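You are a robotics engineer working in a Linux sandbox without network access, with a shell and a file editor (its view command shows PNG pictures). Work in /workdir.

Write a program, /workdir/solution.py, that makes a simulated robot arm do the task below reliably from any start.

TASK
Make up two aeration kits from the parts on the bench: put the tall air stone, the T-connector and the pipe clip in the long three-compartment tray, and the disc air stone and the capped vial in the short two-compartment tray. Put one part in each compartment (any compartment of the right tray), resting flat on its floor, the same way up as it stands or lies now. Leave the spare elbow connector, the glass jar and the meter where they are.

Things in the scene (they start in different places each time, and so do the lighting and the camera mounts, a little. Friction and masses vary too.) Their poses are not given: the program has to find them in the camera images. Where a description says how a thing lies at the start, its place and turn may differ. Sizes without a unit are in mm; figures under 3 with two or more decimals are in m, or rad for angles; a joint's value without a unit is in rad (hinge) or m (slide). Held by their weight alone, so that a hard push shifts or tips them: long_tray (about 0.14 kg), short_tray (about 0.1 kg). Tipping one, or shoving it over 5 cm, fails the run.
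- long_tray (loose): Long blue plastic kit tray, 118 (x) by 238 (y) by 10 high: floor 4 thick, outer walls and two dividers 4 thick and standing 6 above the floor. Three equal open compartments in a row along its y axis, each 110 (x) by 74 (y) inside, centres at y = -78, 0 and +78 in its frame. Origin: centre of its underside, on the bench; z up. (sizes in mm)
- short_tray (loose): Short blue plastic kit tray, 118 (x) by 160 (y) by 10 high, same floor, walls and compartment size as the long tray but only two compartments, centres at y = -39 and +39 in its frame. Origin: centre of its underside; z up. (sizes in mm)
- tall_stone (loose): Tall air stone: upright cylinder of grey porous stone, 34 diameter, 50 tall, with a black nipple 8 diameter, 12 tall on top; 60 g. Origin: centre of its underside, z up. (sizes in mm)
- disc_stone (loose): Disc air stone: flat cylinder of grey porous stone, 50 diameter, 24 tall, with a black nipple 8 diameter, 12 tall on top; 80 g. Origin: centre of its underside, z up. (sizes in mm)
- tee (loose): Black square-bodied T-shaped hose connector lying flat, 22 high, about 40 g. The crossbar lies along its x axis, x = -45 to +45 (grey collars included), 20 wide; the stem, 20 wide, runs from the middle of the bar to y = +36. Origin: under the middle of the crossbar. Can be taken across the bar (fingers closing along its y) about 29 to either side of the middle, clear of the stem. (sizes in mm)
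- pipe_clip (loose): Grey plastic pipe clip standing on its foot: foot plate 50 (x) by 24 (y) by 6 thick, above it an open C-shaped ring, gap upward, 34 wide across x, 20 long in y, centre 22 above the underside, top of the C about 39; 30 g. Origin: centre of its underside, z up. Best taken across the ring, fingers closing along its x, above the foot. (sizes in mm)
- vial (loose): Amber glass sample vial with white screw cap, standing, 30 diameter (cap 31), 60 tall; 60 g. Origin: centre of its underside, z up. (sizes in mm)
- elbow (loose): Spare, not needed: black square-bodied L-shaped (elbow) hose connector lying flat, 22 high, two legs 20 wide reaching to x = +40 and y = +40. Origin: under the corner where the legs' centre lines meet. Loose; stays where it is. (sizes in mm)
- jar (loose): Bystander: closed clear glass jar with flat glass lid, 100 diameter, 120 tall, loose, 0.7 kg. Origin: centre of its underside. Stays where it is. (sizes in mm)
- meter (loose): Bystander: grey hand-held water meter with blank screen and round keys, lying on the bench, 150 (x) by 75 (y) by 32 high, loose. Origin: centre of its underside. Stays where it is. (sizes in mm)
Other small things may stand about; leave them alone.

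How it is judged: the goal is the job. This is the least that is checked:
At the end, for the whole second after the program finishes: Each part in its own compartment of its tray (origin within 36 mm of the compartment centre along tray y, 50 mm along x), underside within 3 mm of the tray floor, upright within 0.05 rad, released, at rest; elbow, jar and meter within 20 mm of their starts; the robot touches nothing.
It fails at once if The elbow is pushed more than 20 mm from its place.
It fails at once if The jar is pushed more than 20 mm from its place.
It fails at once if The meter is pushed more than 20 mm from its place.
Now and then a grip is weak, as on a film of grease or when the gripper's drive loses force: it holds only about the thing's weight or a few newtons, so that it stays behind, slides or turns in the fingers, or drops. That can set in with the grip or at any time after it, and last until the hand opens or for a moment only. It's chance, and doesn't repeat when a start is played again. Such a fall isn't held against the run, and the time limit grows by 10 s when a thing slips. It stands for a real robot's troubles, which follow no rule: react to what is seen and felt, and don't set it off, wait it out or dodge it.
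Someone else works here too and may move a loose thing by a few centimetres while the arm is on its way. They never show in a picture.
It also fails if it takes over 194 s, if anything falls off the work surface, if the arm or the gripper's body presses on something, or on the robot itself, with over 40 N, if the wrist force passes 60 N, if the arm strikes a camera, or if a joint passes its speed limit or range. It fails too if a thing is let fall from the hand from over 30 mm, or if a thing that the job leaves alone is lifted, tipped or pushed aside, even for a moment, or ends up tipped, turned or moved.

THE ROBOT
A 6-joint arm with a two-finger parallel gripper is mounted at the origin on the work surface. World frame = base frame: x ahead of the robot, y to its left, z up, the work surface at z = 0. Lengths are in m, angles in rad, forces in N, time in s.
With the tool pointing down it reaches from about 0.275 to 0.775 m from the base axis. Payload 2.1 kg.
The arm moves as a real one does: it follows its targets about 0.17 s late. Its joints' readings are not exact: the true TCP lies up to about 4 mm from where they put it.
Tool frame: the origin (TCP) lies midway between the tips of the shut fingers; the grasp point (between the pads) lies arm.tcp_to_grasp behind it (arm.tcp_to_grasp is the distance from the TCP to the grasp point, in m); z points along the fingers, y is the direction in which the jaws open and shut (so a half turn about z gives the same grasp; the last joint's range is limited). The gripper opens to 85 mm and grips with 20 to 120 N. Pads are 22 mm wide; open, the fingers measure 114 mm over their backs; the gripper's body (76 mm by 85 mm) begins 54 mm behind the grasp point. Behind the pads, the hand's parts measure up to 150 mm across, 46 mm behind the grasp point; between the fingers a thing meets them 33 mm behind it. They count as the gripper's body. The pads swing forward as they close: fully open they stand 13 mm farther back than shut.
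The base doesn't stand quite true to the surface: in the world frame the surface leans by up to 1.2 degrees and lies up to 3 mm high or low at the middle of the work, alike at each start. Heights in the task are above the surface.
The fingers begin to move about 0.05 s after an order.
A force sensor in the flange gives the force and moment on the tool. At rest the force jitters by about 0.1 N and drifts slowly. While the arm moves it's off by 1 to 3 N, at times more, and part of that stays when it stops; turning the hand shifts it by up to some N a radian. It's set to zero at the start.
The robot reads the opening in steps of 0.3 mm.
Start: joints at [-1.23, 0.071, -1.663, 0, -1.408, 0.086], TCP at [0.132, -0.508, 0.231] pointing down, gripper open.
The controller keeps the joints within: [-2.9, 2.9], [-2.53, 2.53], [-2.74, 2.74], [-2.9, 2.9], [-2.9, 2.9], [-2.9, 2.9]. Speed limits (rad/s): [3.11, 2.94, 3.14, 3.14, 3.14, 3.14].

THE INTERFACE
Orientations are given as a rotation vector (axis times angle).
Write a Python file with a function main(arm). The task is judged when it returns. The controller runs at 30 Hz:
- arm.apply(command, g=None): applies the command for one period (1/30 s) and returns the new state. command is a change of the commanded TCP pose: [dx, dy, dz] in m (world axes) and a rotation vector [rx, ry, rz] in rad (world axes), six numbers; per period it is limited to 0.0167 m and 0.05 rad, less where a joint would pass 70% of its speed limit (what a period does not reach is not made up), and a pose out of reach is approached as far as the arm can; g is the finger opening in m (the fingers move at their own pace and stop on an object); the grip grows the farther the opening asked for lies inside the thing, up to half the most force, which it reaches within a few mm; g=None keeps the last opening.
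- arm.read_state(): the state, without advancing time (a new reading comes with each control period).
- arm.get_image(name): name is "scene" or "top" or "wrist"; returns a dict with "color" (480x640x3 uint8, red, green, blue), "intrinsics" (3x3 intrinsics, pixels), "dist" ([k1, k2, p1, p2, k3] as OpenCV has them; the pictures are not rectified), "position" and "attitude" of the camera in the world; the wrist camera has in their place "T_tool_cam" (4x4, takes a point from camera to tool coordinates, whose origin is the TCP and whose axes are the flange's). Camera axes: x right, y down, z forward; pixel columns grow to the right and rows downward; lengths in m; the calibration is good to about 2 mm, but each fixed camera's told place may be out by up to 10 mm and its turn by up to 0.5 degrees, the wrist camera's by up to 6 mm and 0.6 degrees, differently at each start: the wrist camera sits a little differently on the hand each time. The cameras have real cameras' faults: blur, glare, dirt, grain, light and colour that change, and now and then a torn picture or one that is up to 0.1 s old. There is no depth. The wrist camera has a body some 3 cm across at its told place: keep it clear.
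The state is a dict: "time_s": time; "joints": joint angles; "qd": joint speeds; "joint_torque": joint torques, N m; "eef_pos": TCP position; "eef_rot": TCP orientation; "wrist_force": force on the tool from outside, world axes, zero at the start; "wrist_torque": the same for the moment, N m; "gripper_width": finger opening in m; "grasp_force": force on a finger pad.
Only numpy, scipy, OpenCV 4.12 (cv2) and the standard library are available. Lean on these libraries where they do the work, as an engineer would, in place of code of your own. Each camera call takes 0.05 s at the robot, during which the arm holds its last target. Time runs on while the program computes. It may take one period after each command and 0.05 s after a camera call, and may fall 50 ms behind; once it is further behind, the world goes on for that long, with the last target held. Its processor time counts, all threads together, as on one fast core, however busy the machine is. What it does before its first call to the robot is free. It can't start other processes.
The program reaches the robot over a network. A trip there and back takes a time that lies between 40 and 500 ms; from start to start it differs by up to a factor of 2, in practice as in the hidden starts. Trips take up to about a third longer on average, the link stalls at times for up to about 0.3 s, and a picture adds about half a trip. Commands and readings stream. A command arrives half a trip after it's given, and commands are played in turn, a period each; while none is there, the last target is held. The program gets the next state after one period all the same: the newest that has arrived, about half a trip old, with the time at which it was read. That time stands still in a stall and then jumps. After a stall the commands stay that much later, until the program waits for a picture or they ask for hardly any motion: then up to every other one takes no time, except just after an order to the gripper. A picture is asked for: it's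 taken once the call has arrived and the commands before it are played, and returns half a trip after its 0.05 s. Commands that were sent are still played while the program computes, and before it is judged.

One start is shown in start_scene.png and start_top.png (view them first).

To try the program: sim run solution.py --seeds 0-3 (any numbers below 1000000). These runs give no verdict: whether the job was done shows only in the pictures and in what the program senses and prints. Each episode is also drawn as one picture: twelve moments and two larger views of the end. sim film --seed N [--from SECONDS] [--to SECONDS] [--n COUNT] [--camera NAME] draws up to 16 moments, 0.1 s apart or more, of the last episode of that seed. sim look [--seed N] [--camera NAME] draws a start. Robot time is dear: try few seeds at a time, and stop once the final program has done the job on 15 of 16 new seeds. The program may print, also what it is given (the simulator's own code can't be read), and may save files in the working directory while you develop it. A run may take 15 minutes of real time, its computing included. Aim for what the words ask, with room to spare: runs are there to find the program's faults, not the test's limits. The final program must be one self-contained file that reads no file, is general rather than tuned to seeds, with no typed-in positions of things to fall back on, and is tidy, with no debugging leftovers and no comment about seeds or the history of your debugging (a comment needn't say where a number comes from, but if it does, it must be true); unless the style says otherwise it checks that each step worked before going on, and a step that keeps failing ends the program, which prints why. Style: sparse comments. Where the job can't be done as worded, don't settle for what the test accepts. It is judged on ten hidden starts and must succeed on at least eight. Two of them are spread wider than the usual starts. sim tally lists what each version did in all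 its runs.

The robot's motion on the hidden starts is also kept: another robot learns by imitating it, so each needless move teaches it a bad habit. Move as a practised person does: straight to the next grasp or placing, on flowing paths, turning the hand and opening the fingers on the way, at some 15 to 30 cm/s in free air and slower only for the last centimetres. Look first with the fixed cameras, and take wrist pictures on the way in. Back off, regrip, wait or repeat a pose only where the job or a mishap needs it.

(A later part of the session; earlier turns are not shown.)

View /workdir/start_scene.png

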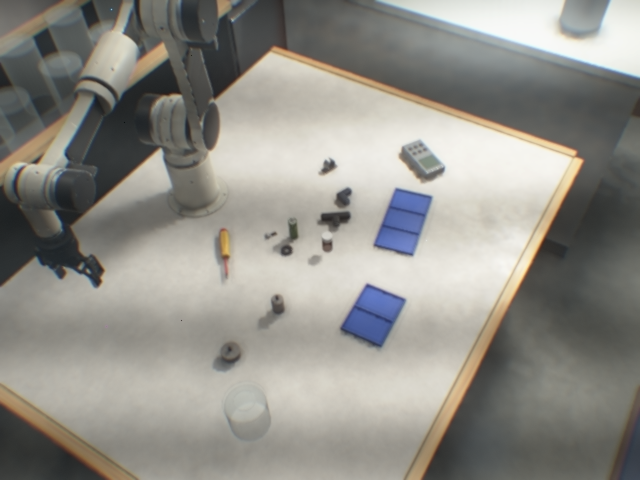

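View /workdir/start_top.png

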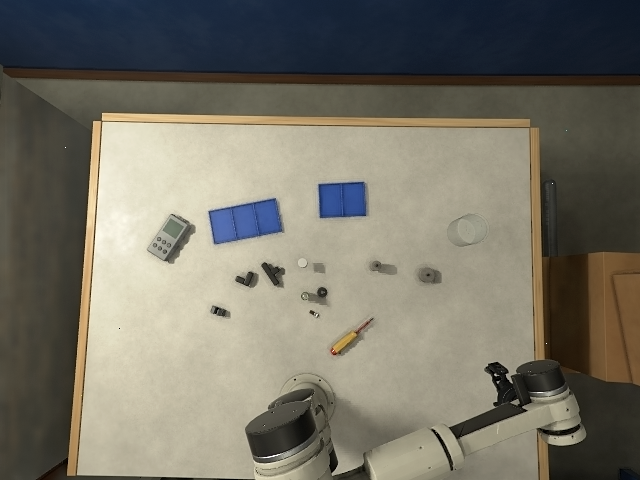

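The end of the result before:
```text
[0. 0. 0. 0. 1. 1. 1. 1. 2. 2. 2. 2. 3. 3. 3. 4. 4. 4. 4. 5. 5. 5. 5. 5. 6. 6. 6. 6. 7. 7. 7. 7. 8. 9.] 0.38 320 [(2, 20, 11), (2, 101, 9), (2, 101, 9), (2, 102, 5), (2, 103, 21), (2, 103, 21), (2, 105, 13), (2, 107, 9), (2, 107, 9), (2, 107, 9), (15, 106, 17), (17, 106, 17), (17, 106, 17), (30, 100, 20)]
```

```bash
cd /workdir && python - <<'E'
import ast,re
s=open('solution.py').read(); t=ast.parse(s)
names={n.name for n in ast.walk(t) if isinstance(n,(ast.FunctionDef,ast.ClassDef))}|{n.id for n in ast.walk(t) if isinstance(n,ast.Name)}
print([n for n in names if len(re.findall(r'\b'+n+r'\b',s))==1 and n not in dir(__builtins__)])
E
sim run solution.py --seeds 200-203
```

```text
['green', 'main']
seed 200: ran (44.89 s, 1.53 s of it while the program computed)
  peaks (forces smoothed over 0.04 s; joint_speed as a share of its limit): {'wrist_N': 16.8, 'joint_speed': 0.35}
  printed:
    Both kits are made up.
seed 201: ran (39.57 s, 1.56 s of it while the program computed)
  peaks (forces smoothed over 0.04 s; joint_speed as a share of its limit): {'wrist_N': 21.44, 'joint_speed': 0.31}
  printed:
    Both kits are made up.
seed 202: ran (43.87 s, 1.89 s of it while the program computed)
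  peaks (forces smoothed over 0.04 s; joint_speed as a share of its limit): {'wrist_N': 19.72, 'joint_speed': 0.36}
  printed:
    Both kits are made up.
seed 203: ran (46.74 s, 1.29 s of it while the program computed)
  peaks (forces smoothed over 0.04 s; joint_speed as a share of its limit): {'wrist_N': 16.89, 'joint_speed': 0.44}; upsets: ['tall_stone was moved 23 mm at 6.7 s']
  printed:
    Both kits are made up.
seed 200 drawn, picture: /workdir/pics/film_107_200.png
seed 201 drawn, picture: /workdir/pics/film_107_201.png
seed 202 drawn, picture: /workdir/pics/film_107_202.png
seed 203 drawn, picture: /workdir/pics/film_107_203.png
4 run
```

View /workdir/pics/film_107_200.png

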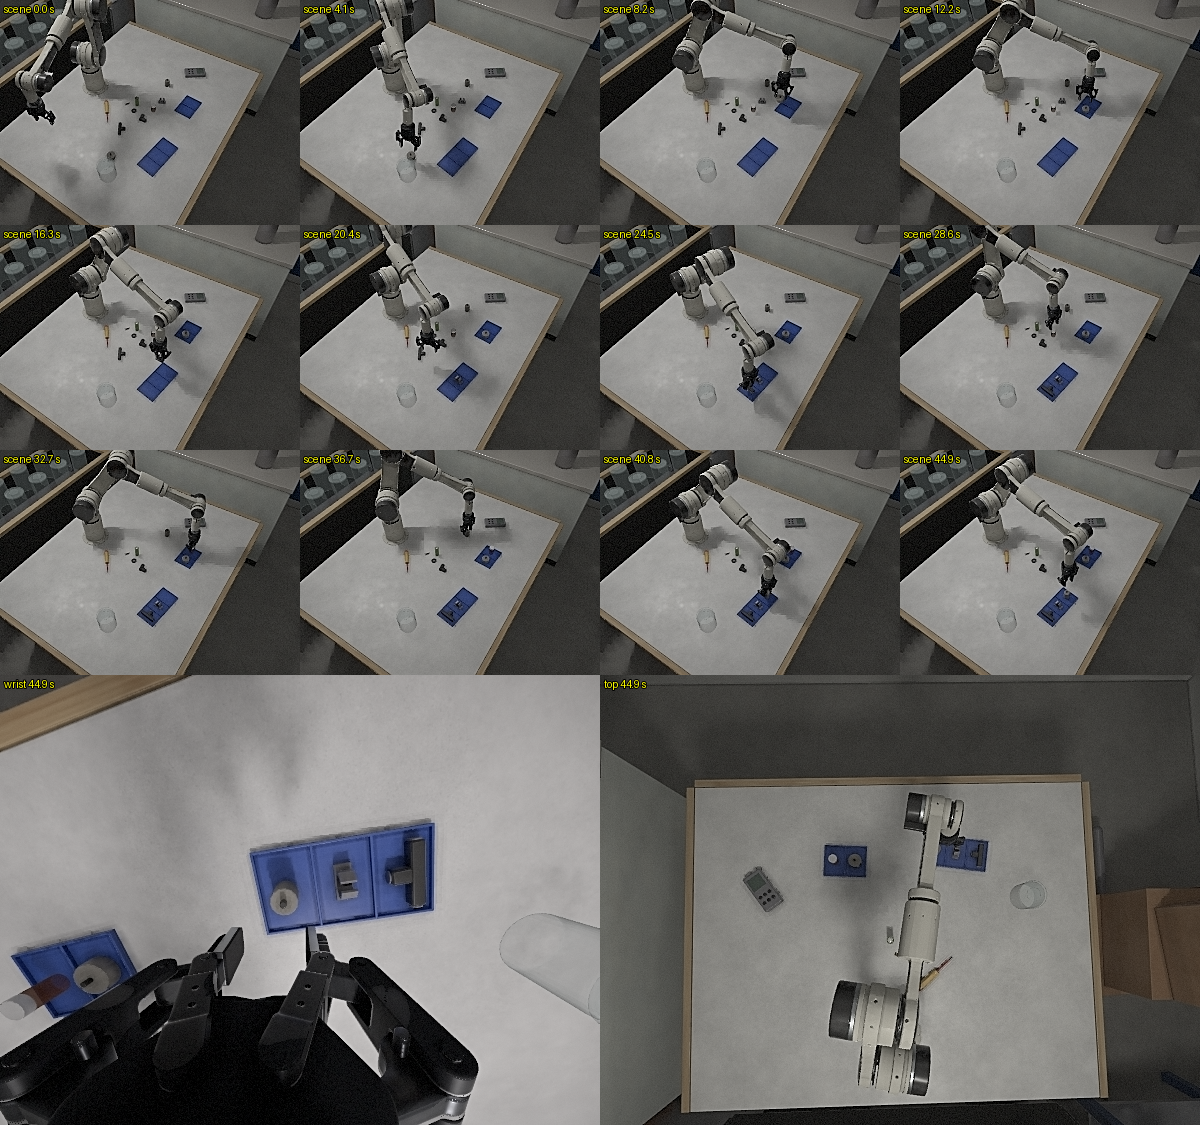

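```bash
cd /workdir && cat > dev/ends.py <<'E'
import sys,glob,cv2,numpy as np
rows=[]
for s in sys.argv[1:]:
    f=max(glob.glob(f'pics/film_*_{s}.png'),key=lambda p:int(p.split('_')[1])); im=cv2.imread(f)
    small=np.vstack([im[:225,:300],im[450:675,900:]]); top=cv2.resize(im[745:970,690:1090],None,fx=2,fy=2,interpolation=cv2.INTER_CUBIC)
    r=np.hstack([small,im[675:1125,:600],top]); cv2.putText(r,s,(320,50),0,1,(0,0,255),2); rows.append(r)
cv2.imwrite('pics/ends.png',np.vstack(rows))
E
python dev/ends.py 201 202 203; sim run solution.py --seeds 204-207 | grep -v drawn
```

View /workdir/pics/ends.png

```text
seed 204: ran (43.52 s, 1.21 s of it while the program computed)
  peaks (forces smoothed over 0.04 s; joint_speed as a share of its limit): {'wrist_N': 23.02, 'joint_speed': 0.3}
  printed:
    Both kits are made up.
seed 205: ran (41.85 s, 1.91 s of it while the program computed)
  peaks (forces smoothed over 0.04 s; joint_speed as a share of its limit): {'wrist_N': 21.55, 'joint_speed': 0.42}; upsets: ['tall_stone was moved 21 mm at 3.0 s']
  printed:
    Both kits are made up.
seed 206: ran (42.84 s, 1.67 s of it while the program computed)
  peaks (forces smoothed over 0.04 s; joint_speed as a share of its limit): {'wrist_N': 17.65, 'joint_speed': 0.34}; upsets: ['tall_stone was moved 22 mm at 23.2 s']
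  printed:
    Both kits are made up.
seed 207: ran (43.07 s, 1.37 s of it while the program computed)
  peaks (forces smoothed over 0.04 s; joint_speed as a share of its limit): {'wrist_N': 16.73, 'joint_speed': 0.47}; upsets: ['tall_stone was moved 16 mm at 2.9 s']
  printed:
    Both kits are made up.
4 run
```

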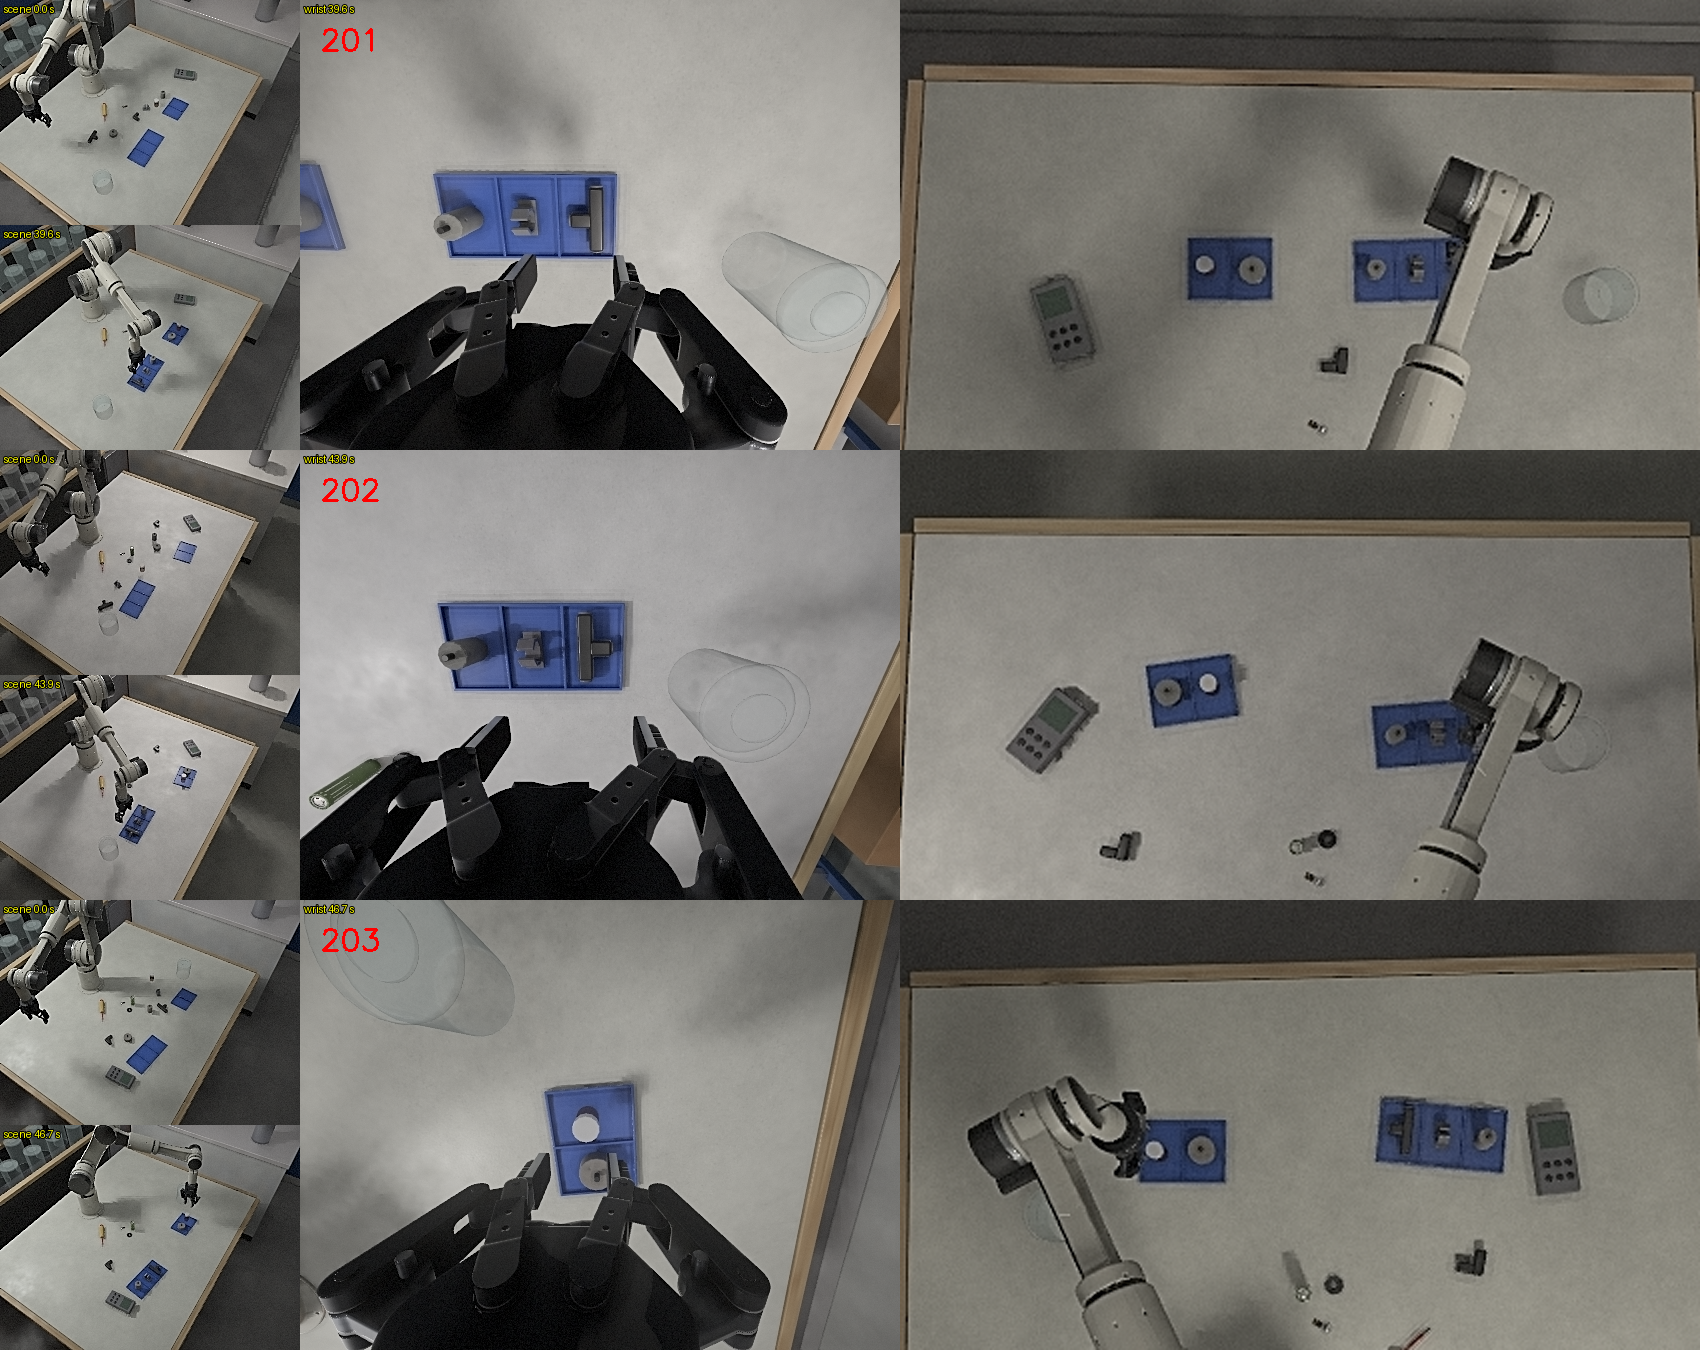

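```bash
cd /workdir && python dev/ends.py 204 205 206 207; sim run solution.py --seeds 208-211 | grep -v drawn
```

View /workdir/pics/ends.png

```text
seed 208: ran (41.19 s, 1.7 s of it while the program computed)
  peaks (forces smoothed over 0.04 s; joint_speed as a share of its limit): {'wrist_N': 17.25, 'joint_speed': 0.42}
  printed:
    Both kits are made up.
seed 209: ran (42.45 s, 1.47 s of it while the program computed)
  peaks (forces smoothed over 0.04 s; joint_speed as a share of its limit): {'wrist_N': 20.19, 'joint_speed': 0.29}
  printed:
    Both kits are made up.
seed 210: ran (39.13 s, 1.66 s of it while the program computed)
  peaks (forces smoothed over 0.04 s; joint_speed as a share of its limit): {'wrist_N': 16.98, 'joint_speed': 0.44}; upsets: ['tall_stone was moved 23 mm at 7.5 s']
  printed:
    Both kits are made up.
seed 211: ran (42.14 s, 1.57 s of it while the program computed)
  peaks (forces smoothed over 0.04 s; joint_speed as a share of its limit): {'wrist_N': 22.65, 'joint_speed': 0.36}; upsets: ['tall_stone was moved 22 mm at 12.6 s']
  printed:
    Both kits are made up.
4 run
```

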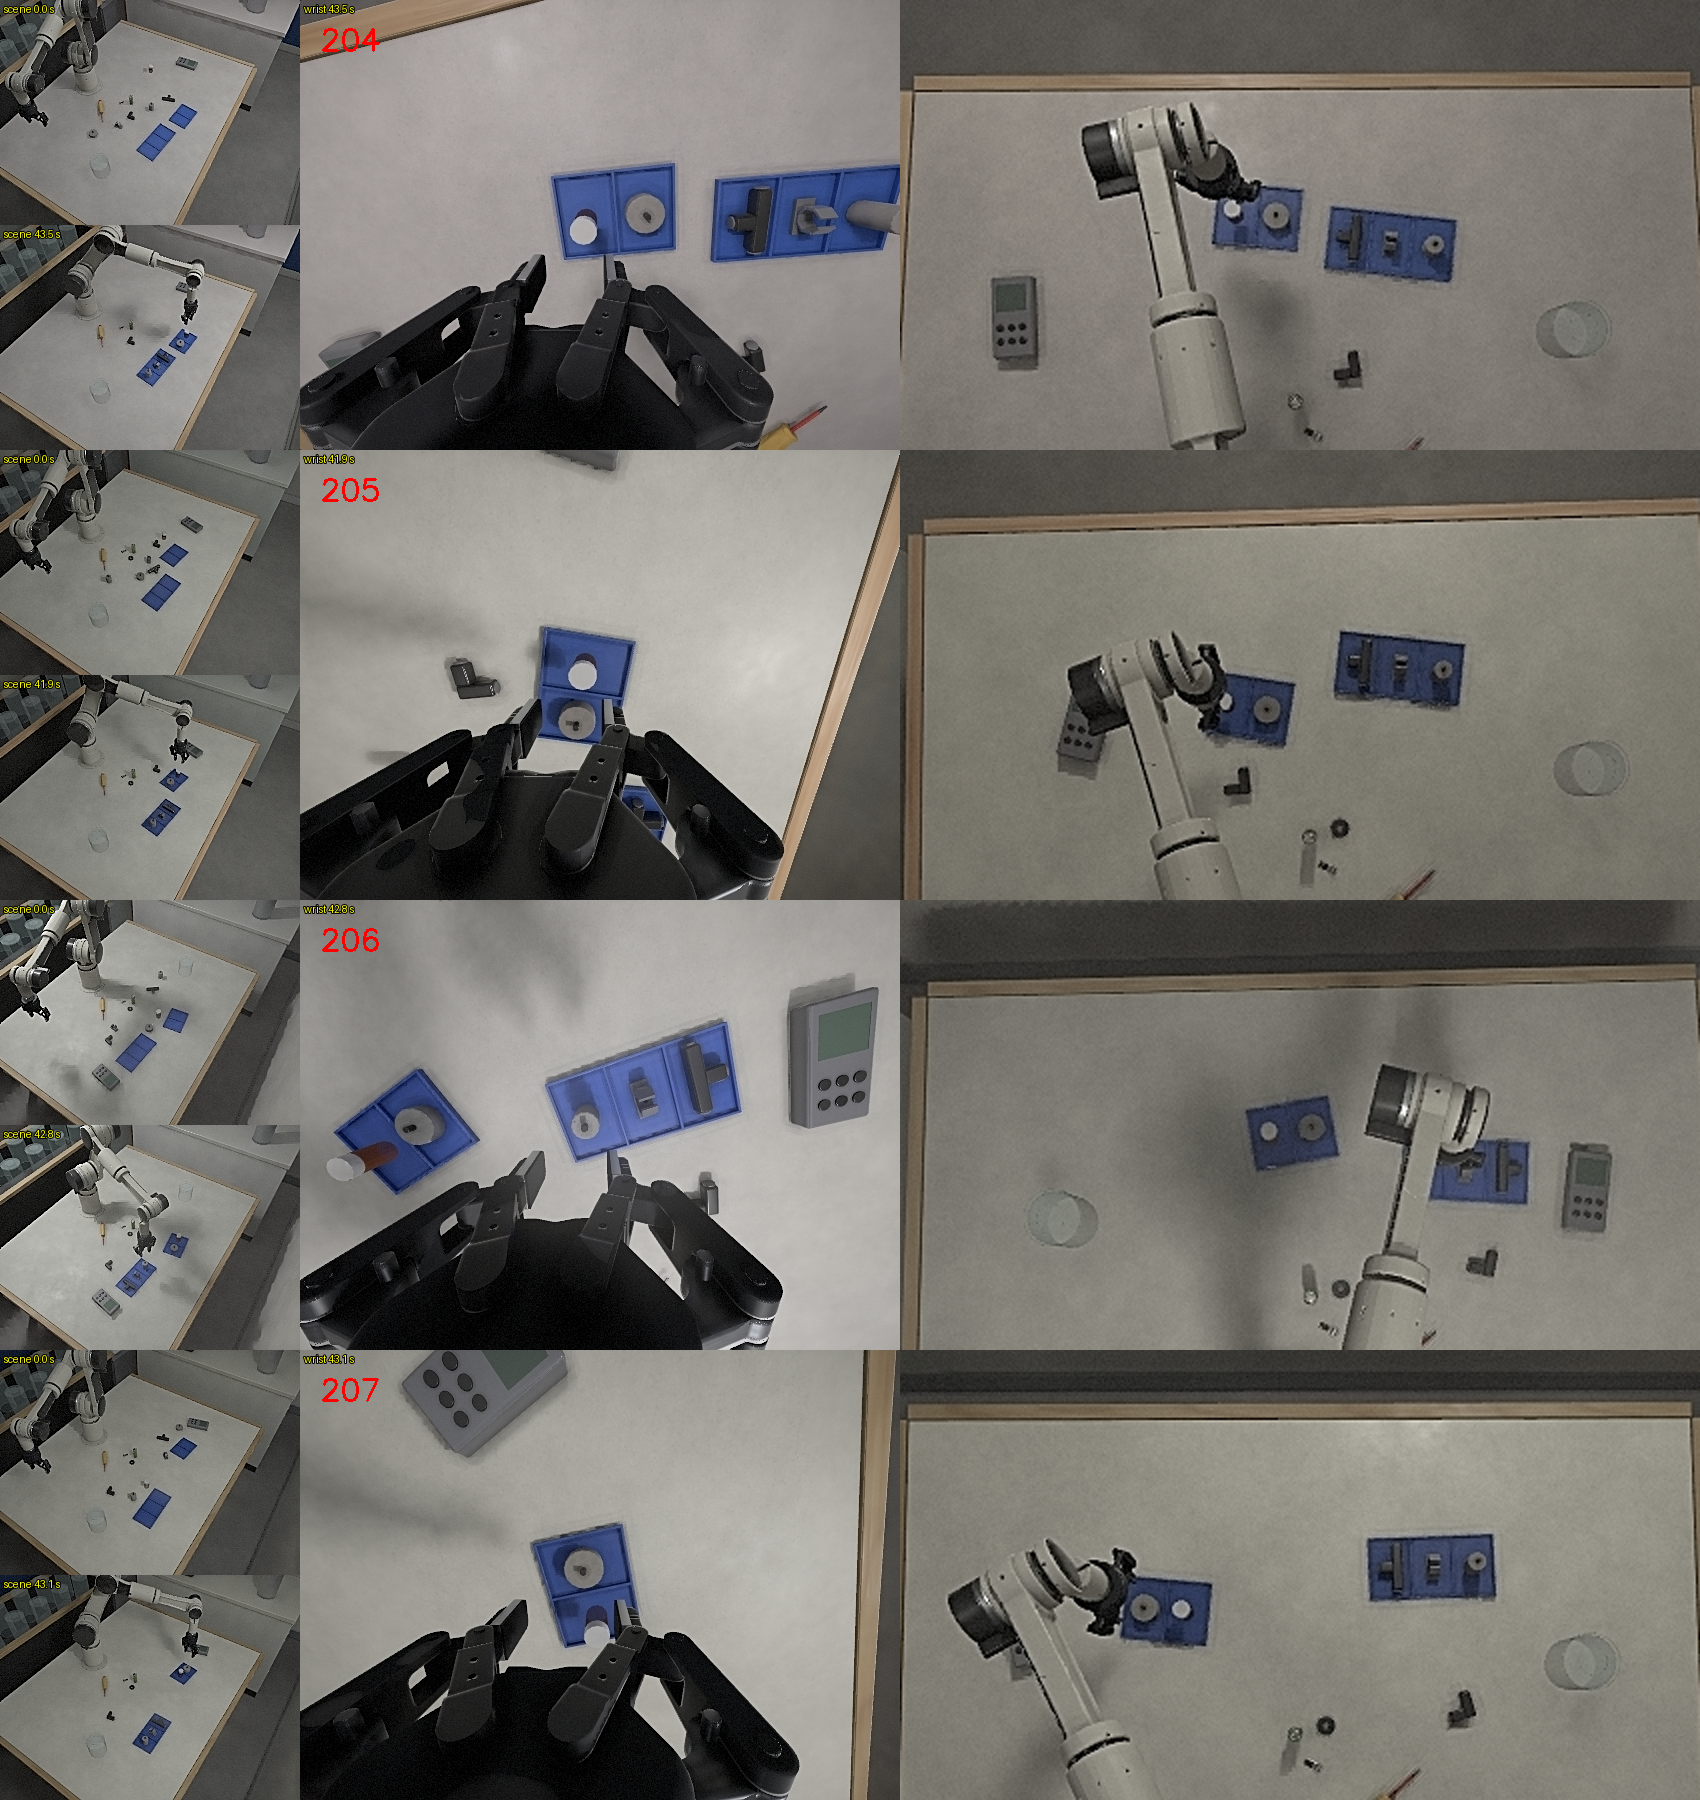

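```bash
cd /workdir && python dev/ends.py 208 209 210 211; sim run solution.py --seeds 212-215 | grep -v drawn
```

View /workdir/pics/ends.png

```text
seed 212: ran (40.75 s, 1.43 s of it while the program computed)
  peaks (forces smoothed over 0.04 s; joint_speed as a share of its limit): {'wrist_N': 17.98, 'joint_speed': 0.27}
  printed:
    Both kits are made up.
seed 213: ran (48.05 s, 1.9 s of it while the program computed)
  peaks (forces smoothed over 0.04 s; joint_speed as a share of its limit): {'wrist_N': 19.12, 'joint_speed': 0.45}
  printed:
    pipe_clip: it slipped out of the fingers
    tall_stone: it slipped out of the fingers
    Both kits are made up.
seed 214: ran (39.63 s, 1.51 s of it while the program computed)
  peaks (forces smoothed over 0.04 s; joint_speed as a share of its limit): {'wrist_N': 18.66, 'joint_speed': 0.37}; upsets: ['tall_stone was moved 24 mm at 23.7 s']
  printed:
    Both kits are made up.
seed 215: ran (39.82 s, 1.32 s of it while the program computed)
  peaks (forces smoothed over 0.04 s; joint_speed as a share of its limit): {'wrist_N': 21.39, 'joint_speed': 0.32}; upsets: ['tall_stone was moved 25 mm at 11.4 s']
  printed:
    Both kits are made up.
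4 run
```

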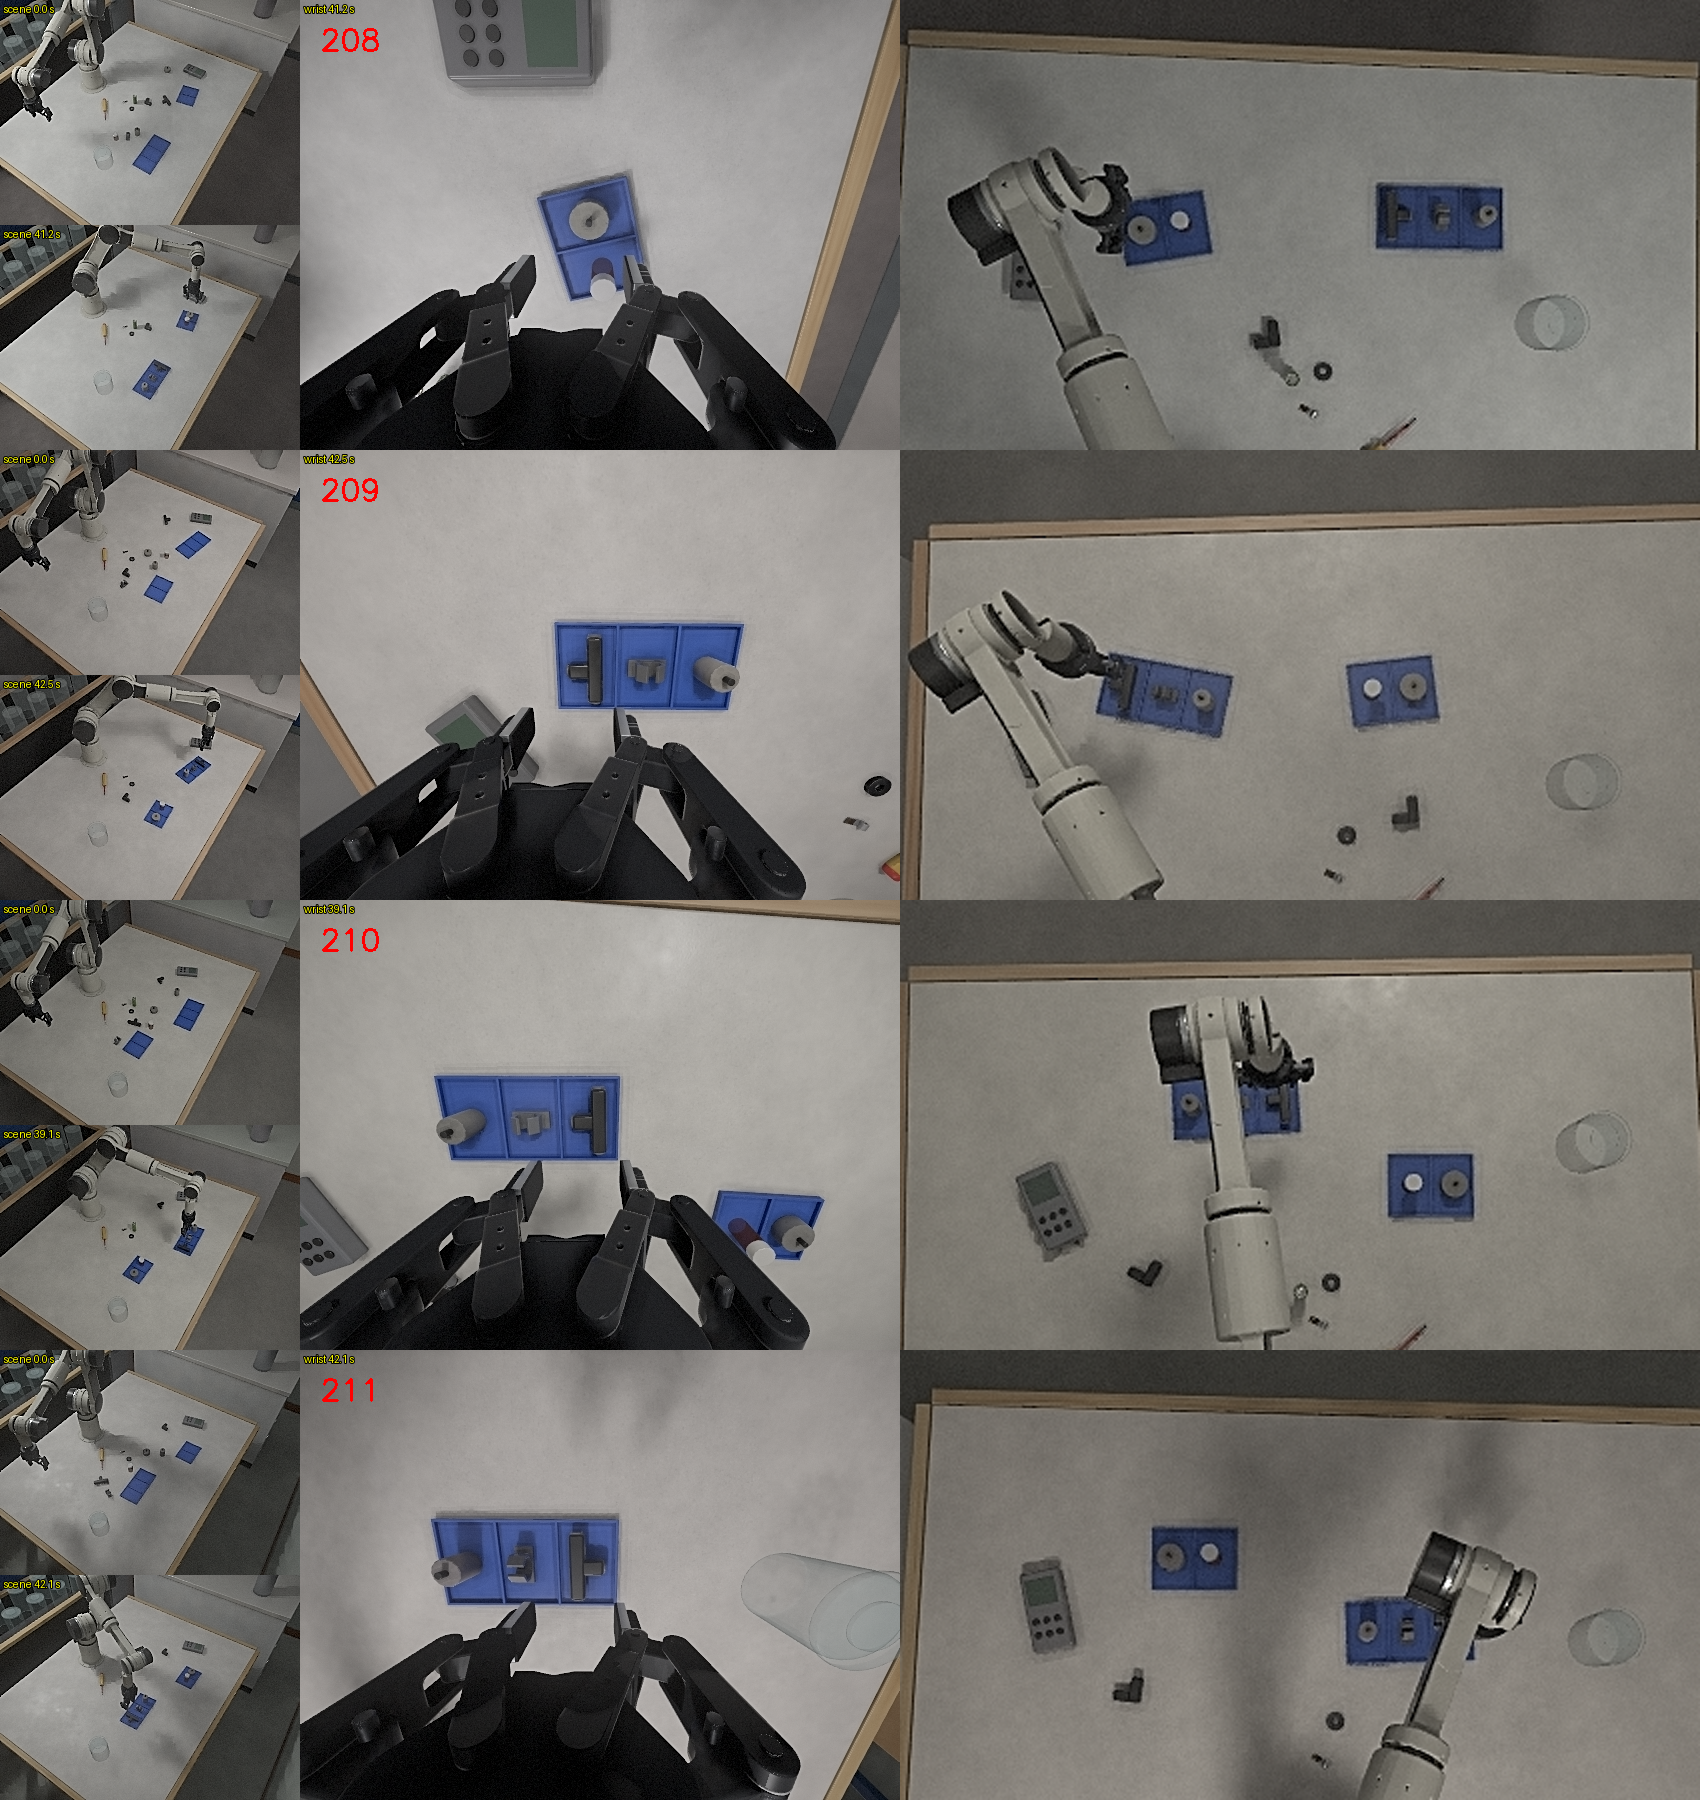

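```bash
cd /workdir && python dev/ends.py 212 213 214 215; sim tally | tail -25; ls pics/*_213*
```

View /workdir/pics/ends.png

```text
versions 1-5: 68 runs
version 6, dev/run.py: 4 runs, on seeds 2-5; peak wrist force 27 N, highest fall 0 mm, largest shift of a thing to be left alone 0 mm
version 7, dev/run.py: 12 runs, on seeds 6-17; peak wrist force 1 N, highest fall 0 mm, largest shift of a thing to be left alone 0 mm
version 8, dev/run.py: 4 runs, on seeds 18-21; peak wrist force 24 N, highest fall 0 mm, largest shift of a thing to be left alone 0 mm
version 9, dev/run.py: 1 runs, on seeds 21; peak wrist force 15 N, highest fall 1 mm, largest shift of a thing to be left alone 0 mm
version 10, dev/run.py: 1 runs, on seeds 19; peak wrist force 12 N, highest fall 2 mm, largest shift of a thing to be left alone 0 mm
version 11, dev/run.py: 1 runs, on seeds 20; peak wrist force 14 N, highest fall 4 mm, largest shift of a thing to be left alone 0 mm
version 12, dev/run.py: 1 runs, on seeds 20; peak wrist force 14 N, highest fall 4 mm, largest shift of a thing to be left alone 0 mm
version 13, dev/run.py: 1 runs, on seeds 22; peak wrist force 12 N, highest fall 7 mm, largest shift of a thing to be left alone 0 mm
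version 14, dev/run.py: 1 runs, on seeds 23; peak wrist force 22 N, highest fall 8 mm, largest shift of a thing to be left alone 0 mm
version 15, dev/run.py: 6 runs, on seeds 100-105; peak wrist force 32 N, highest fall 0 mm, largest shift of a thing to be left alone 0 mm
version 16, dev/run.py: 3 runs, on seeds 106-108; peak wrist force 18 N, highest fall 0 mm, largest shift of a thing to be left alone 0 mm
version 17, solution.py as it stands: 16 runs, on seeds 200-215; peak wrist force 23 N, highest fall 0 mm, largest shift of a thing to be left alone 0 mm
pics/film_119_213.png
```

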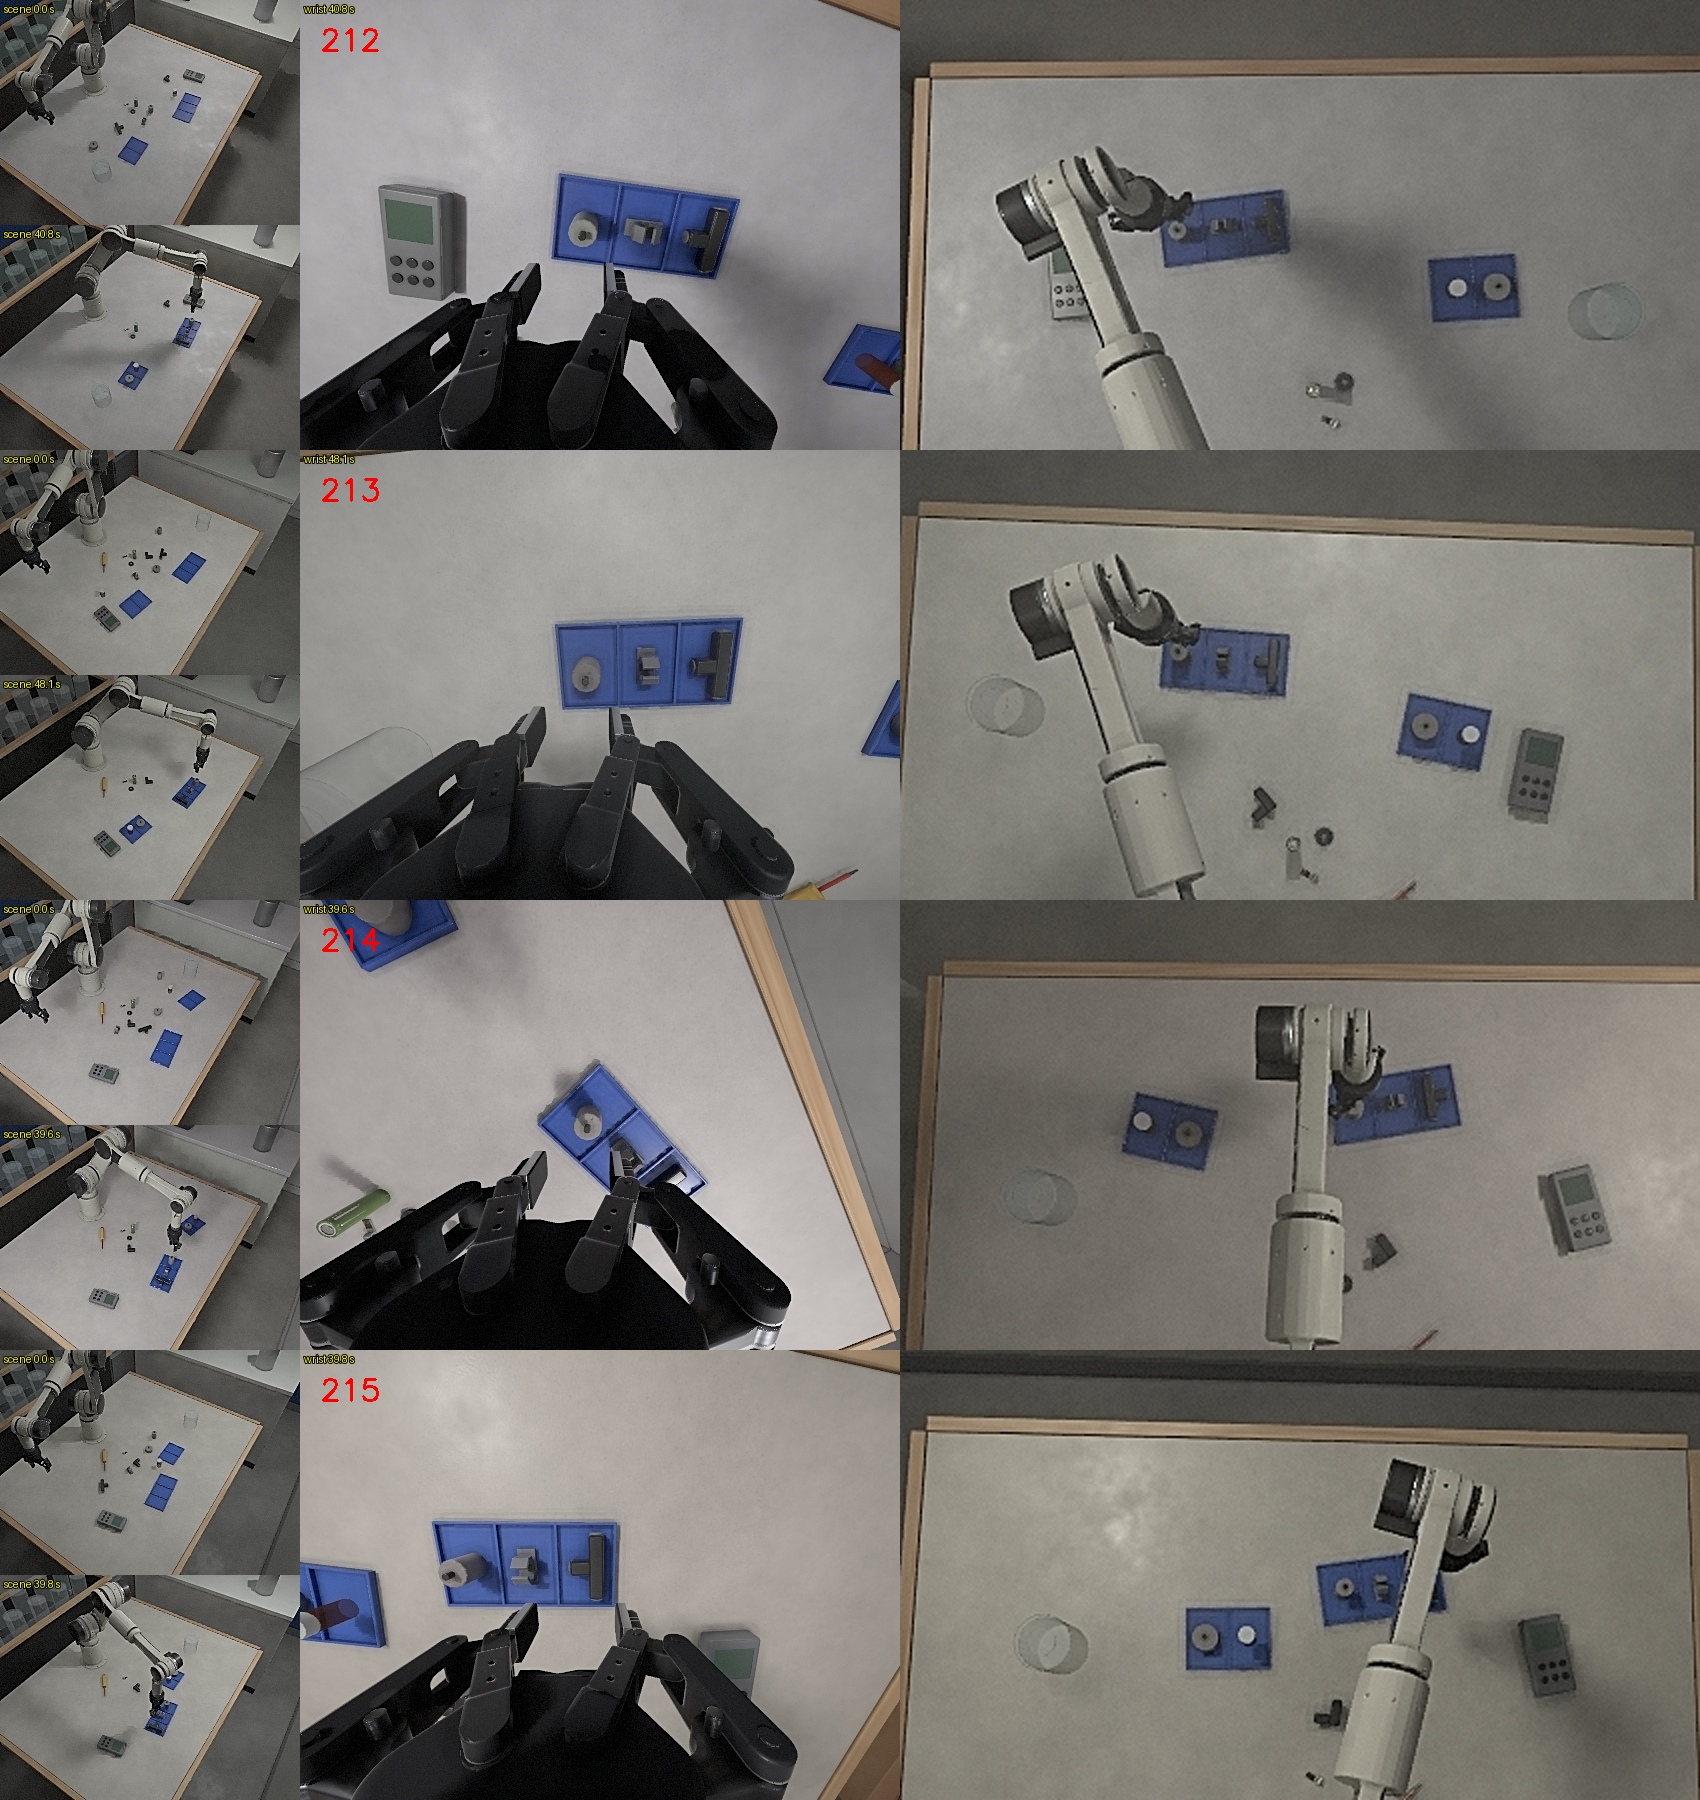

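View /workdir/pics/film_119_213.png

```bash
cd /workdir && grep -niE "seed|debug|open\(|imwrite|pickle|todo" solution.py; grep -n "print(" solution.py
```

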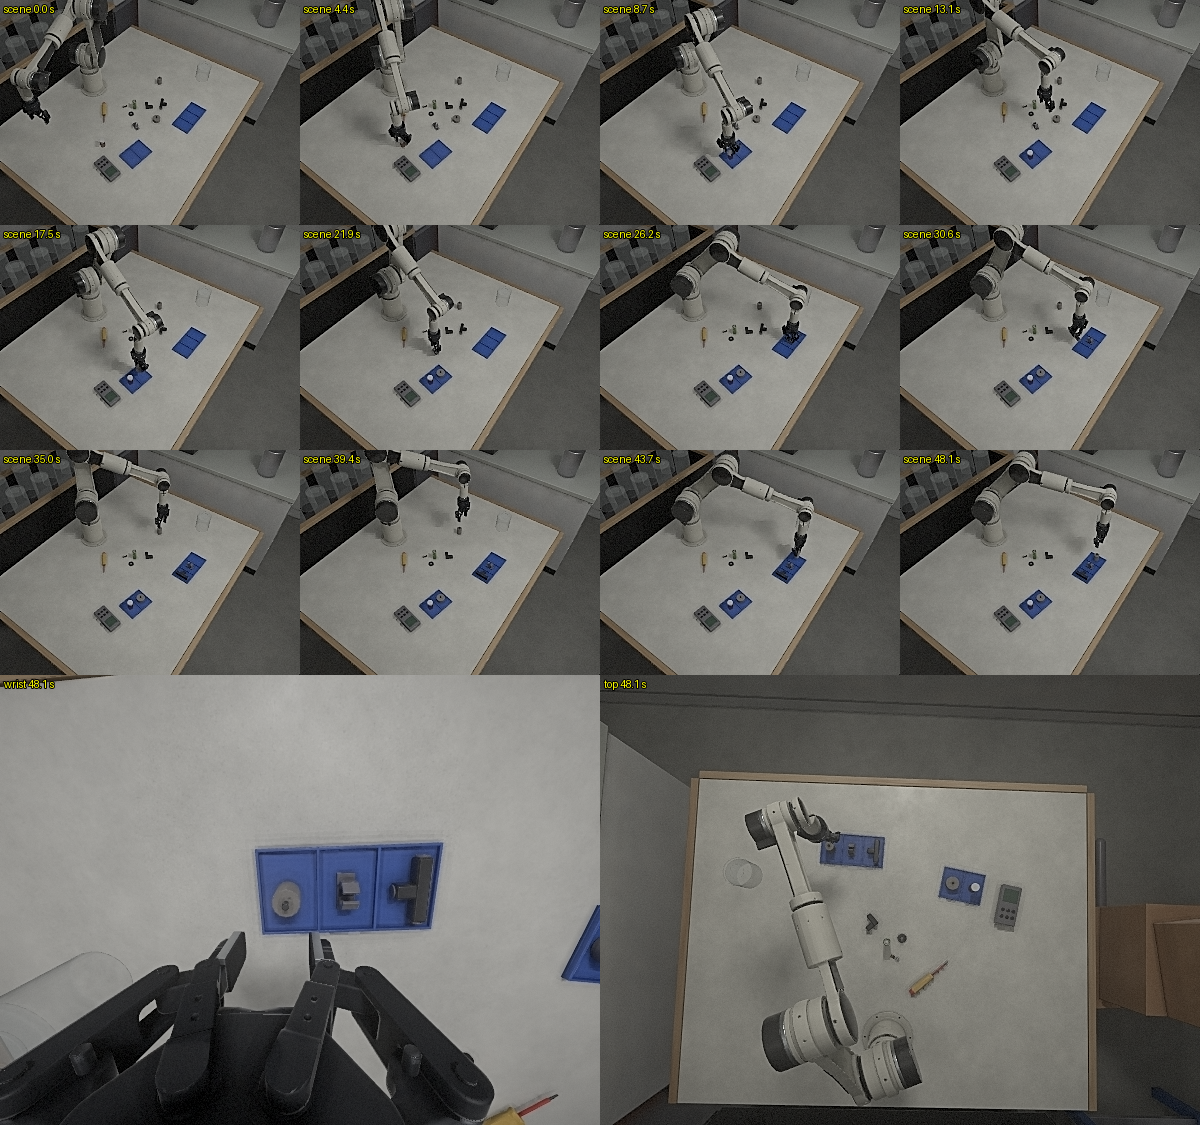

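```text
1148:                print(f"{name}: {trouble}")
1159:        print("Both kits are made up.")
1161:        print(f"Stopped: {failure}.")
```

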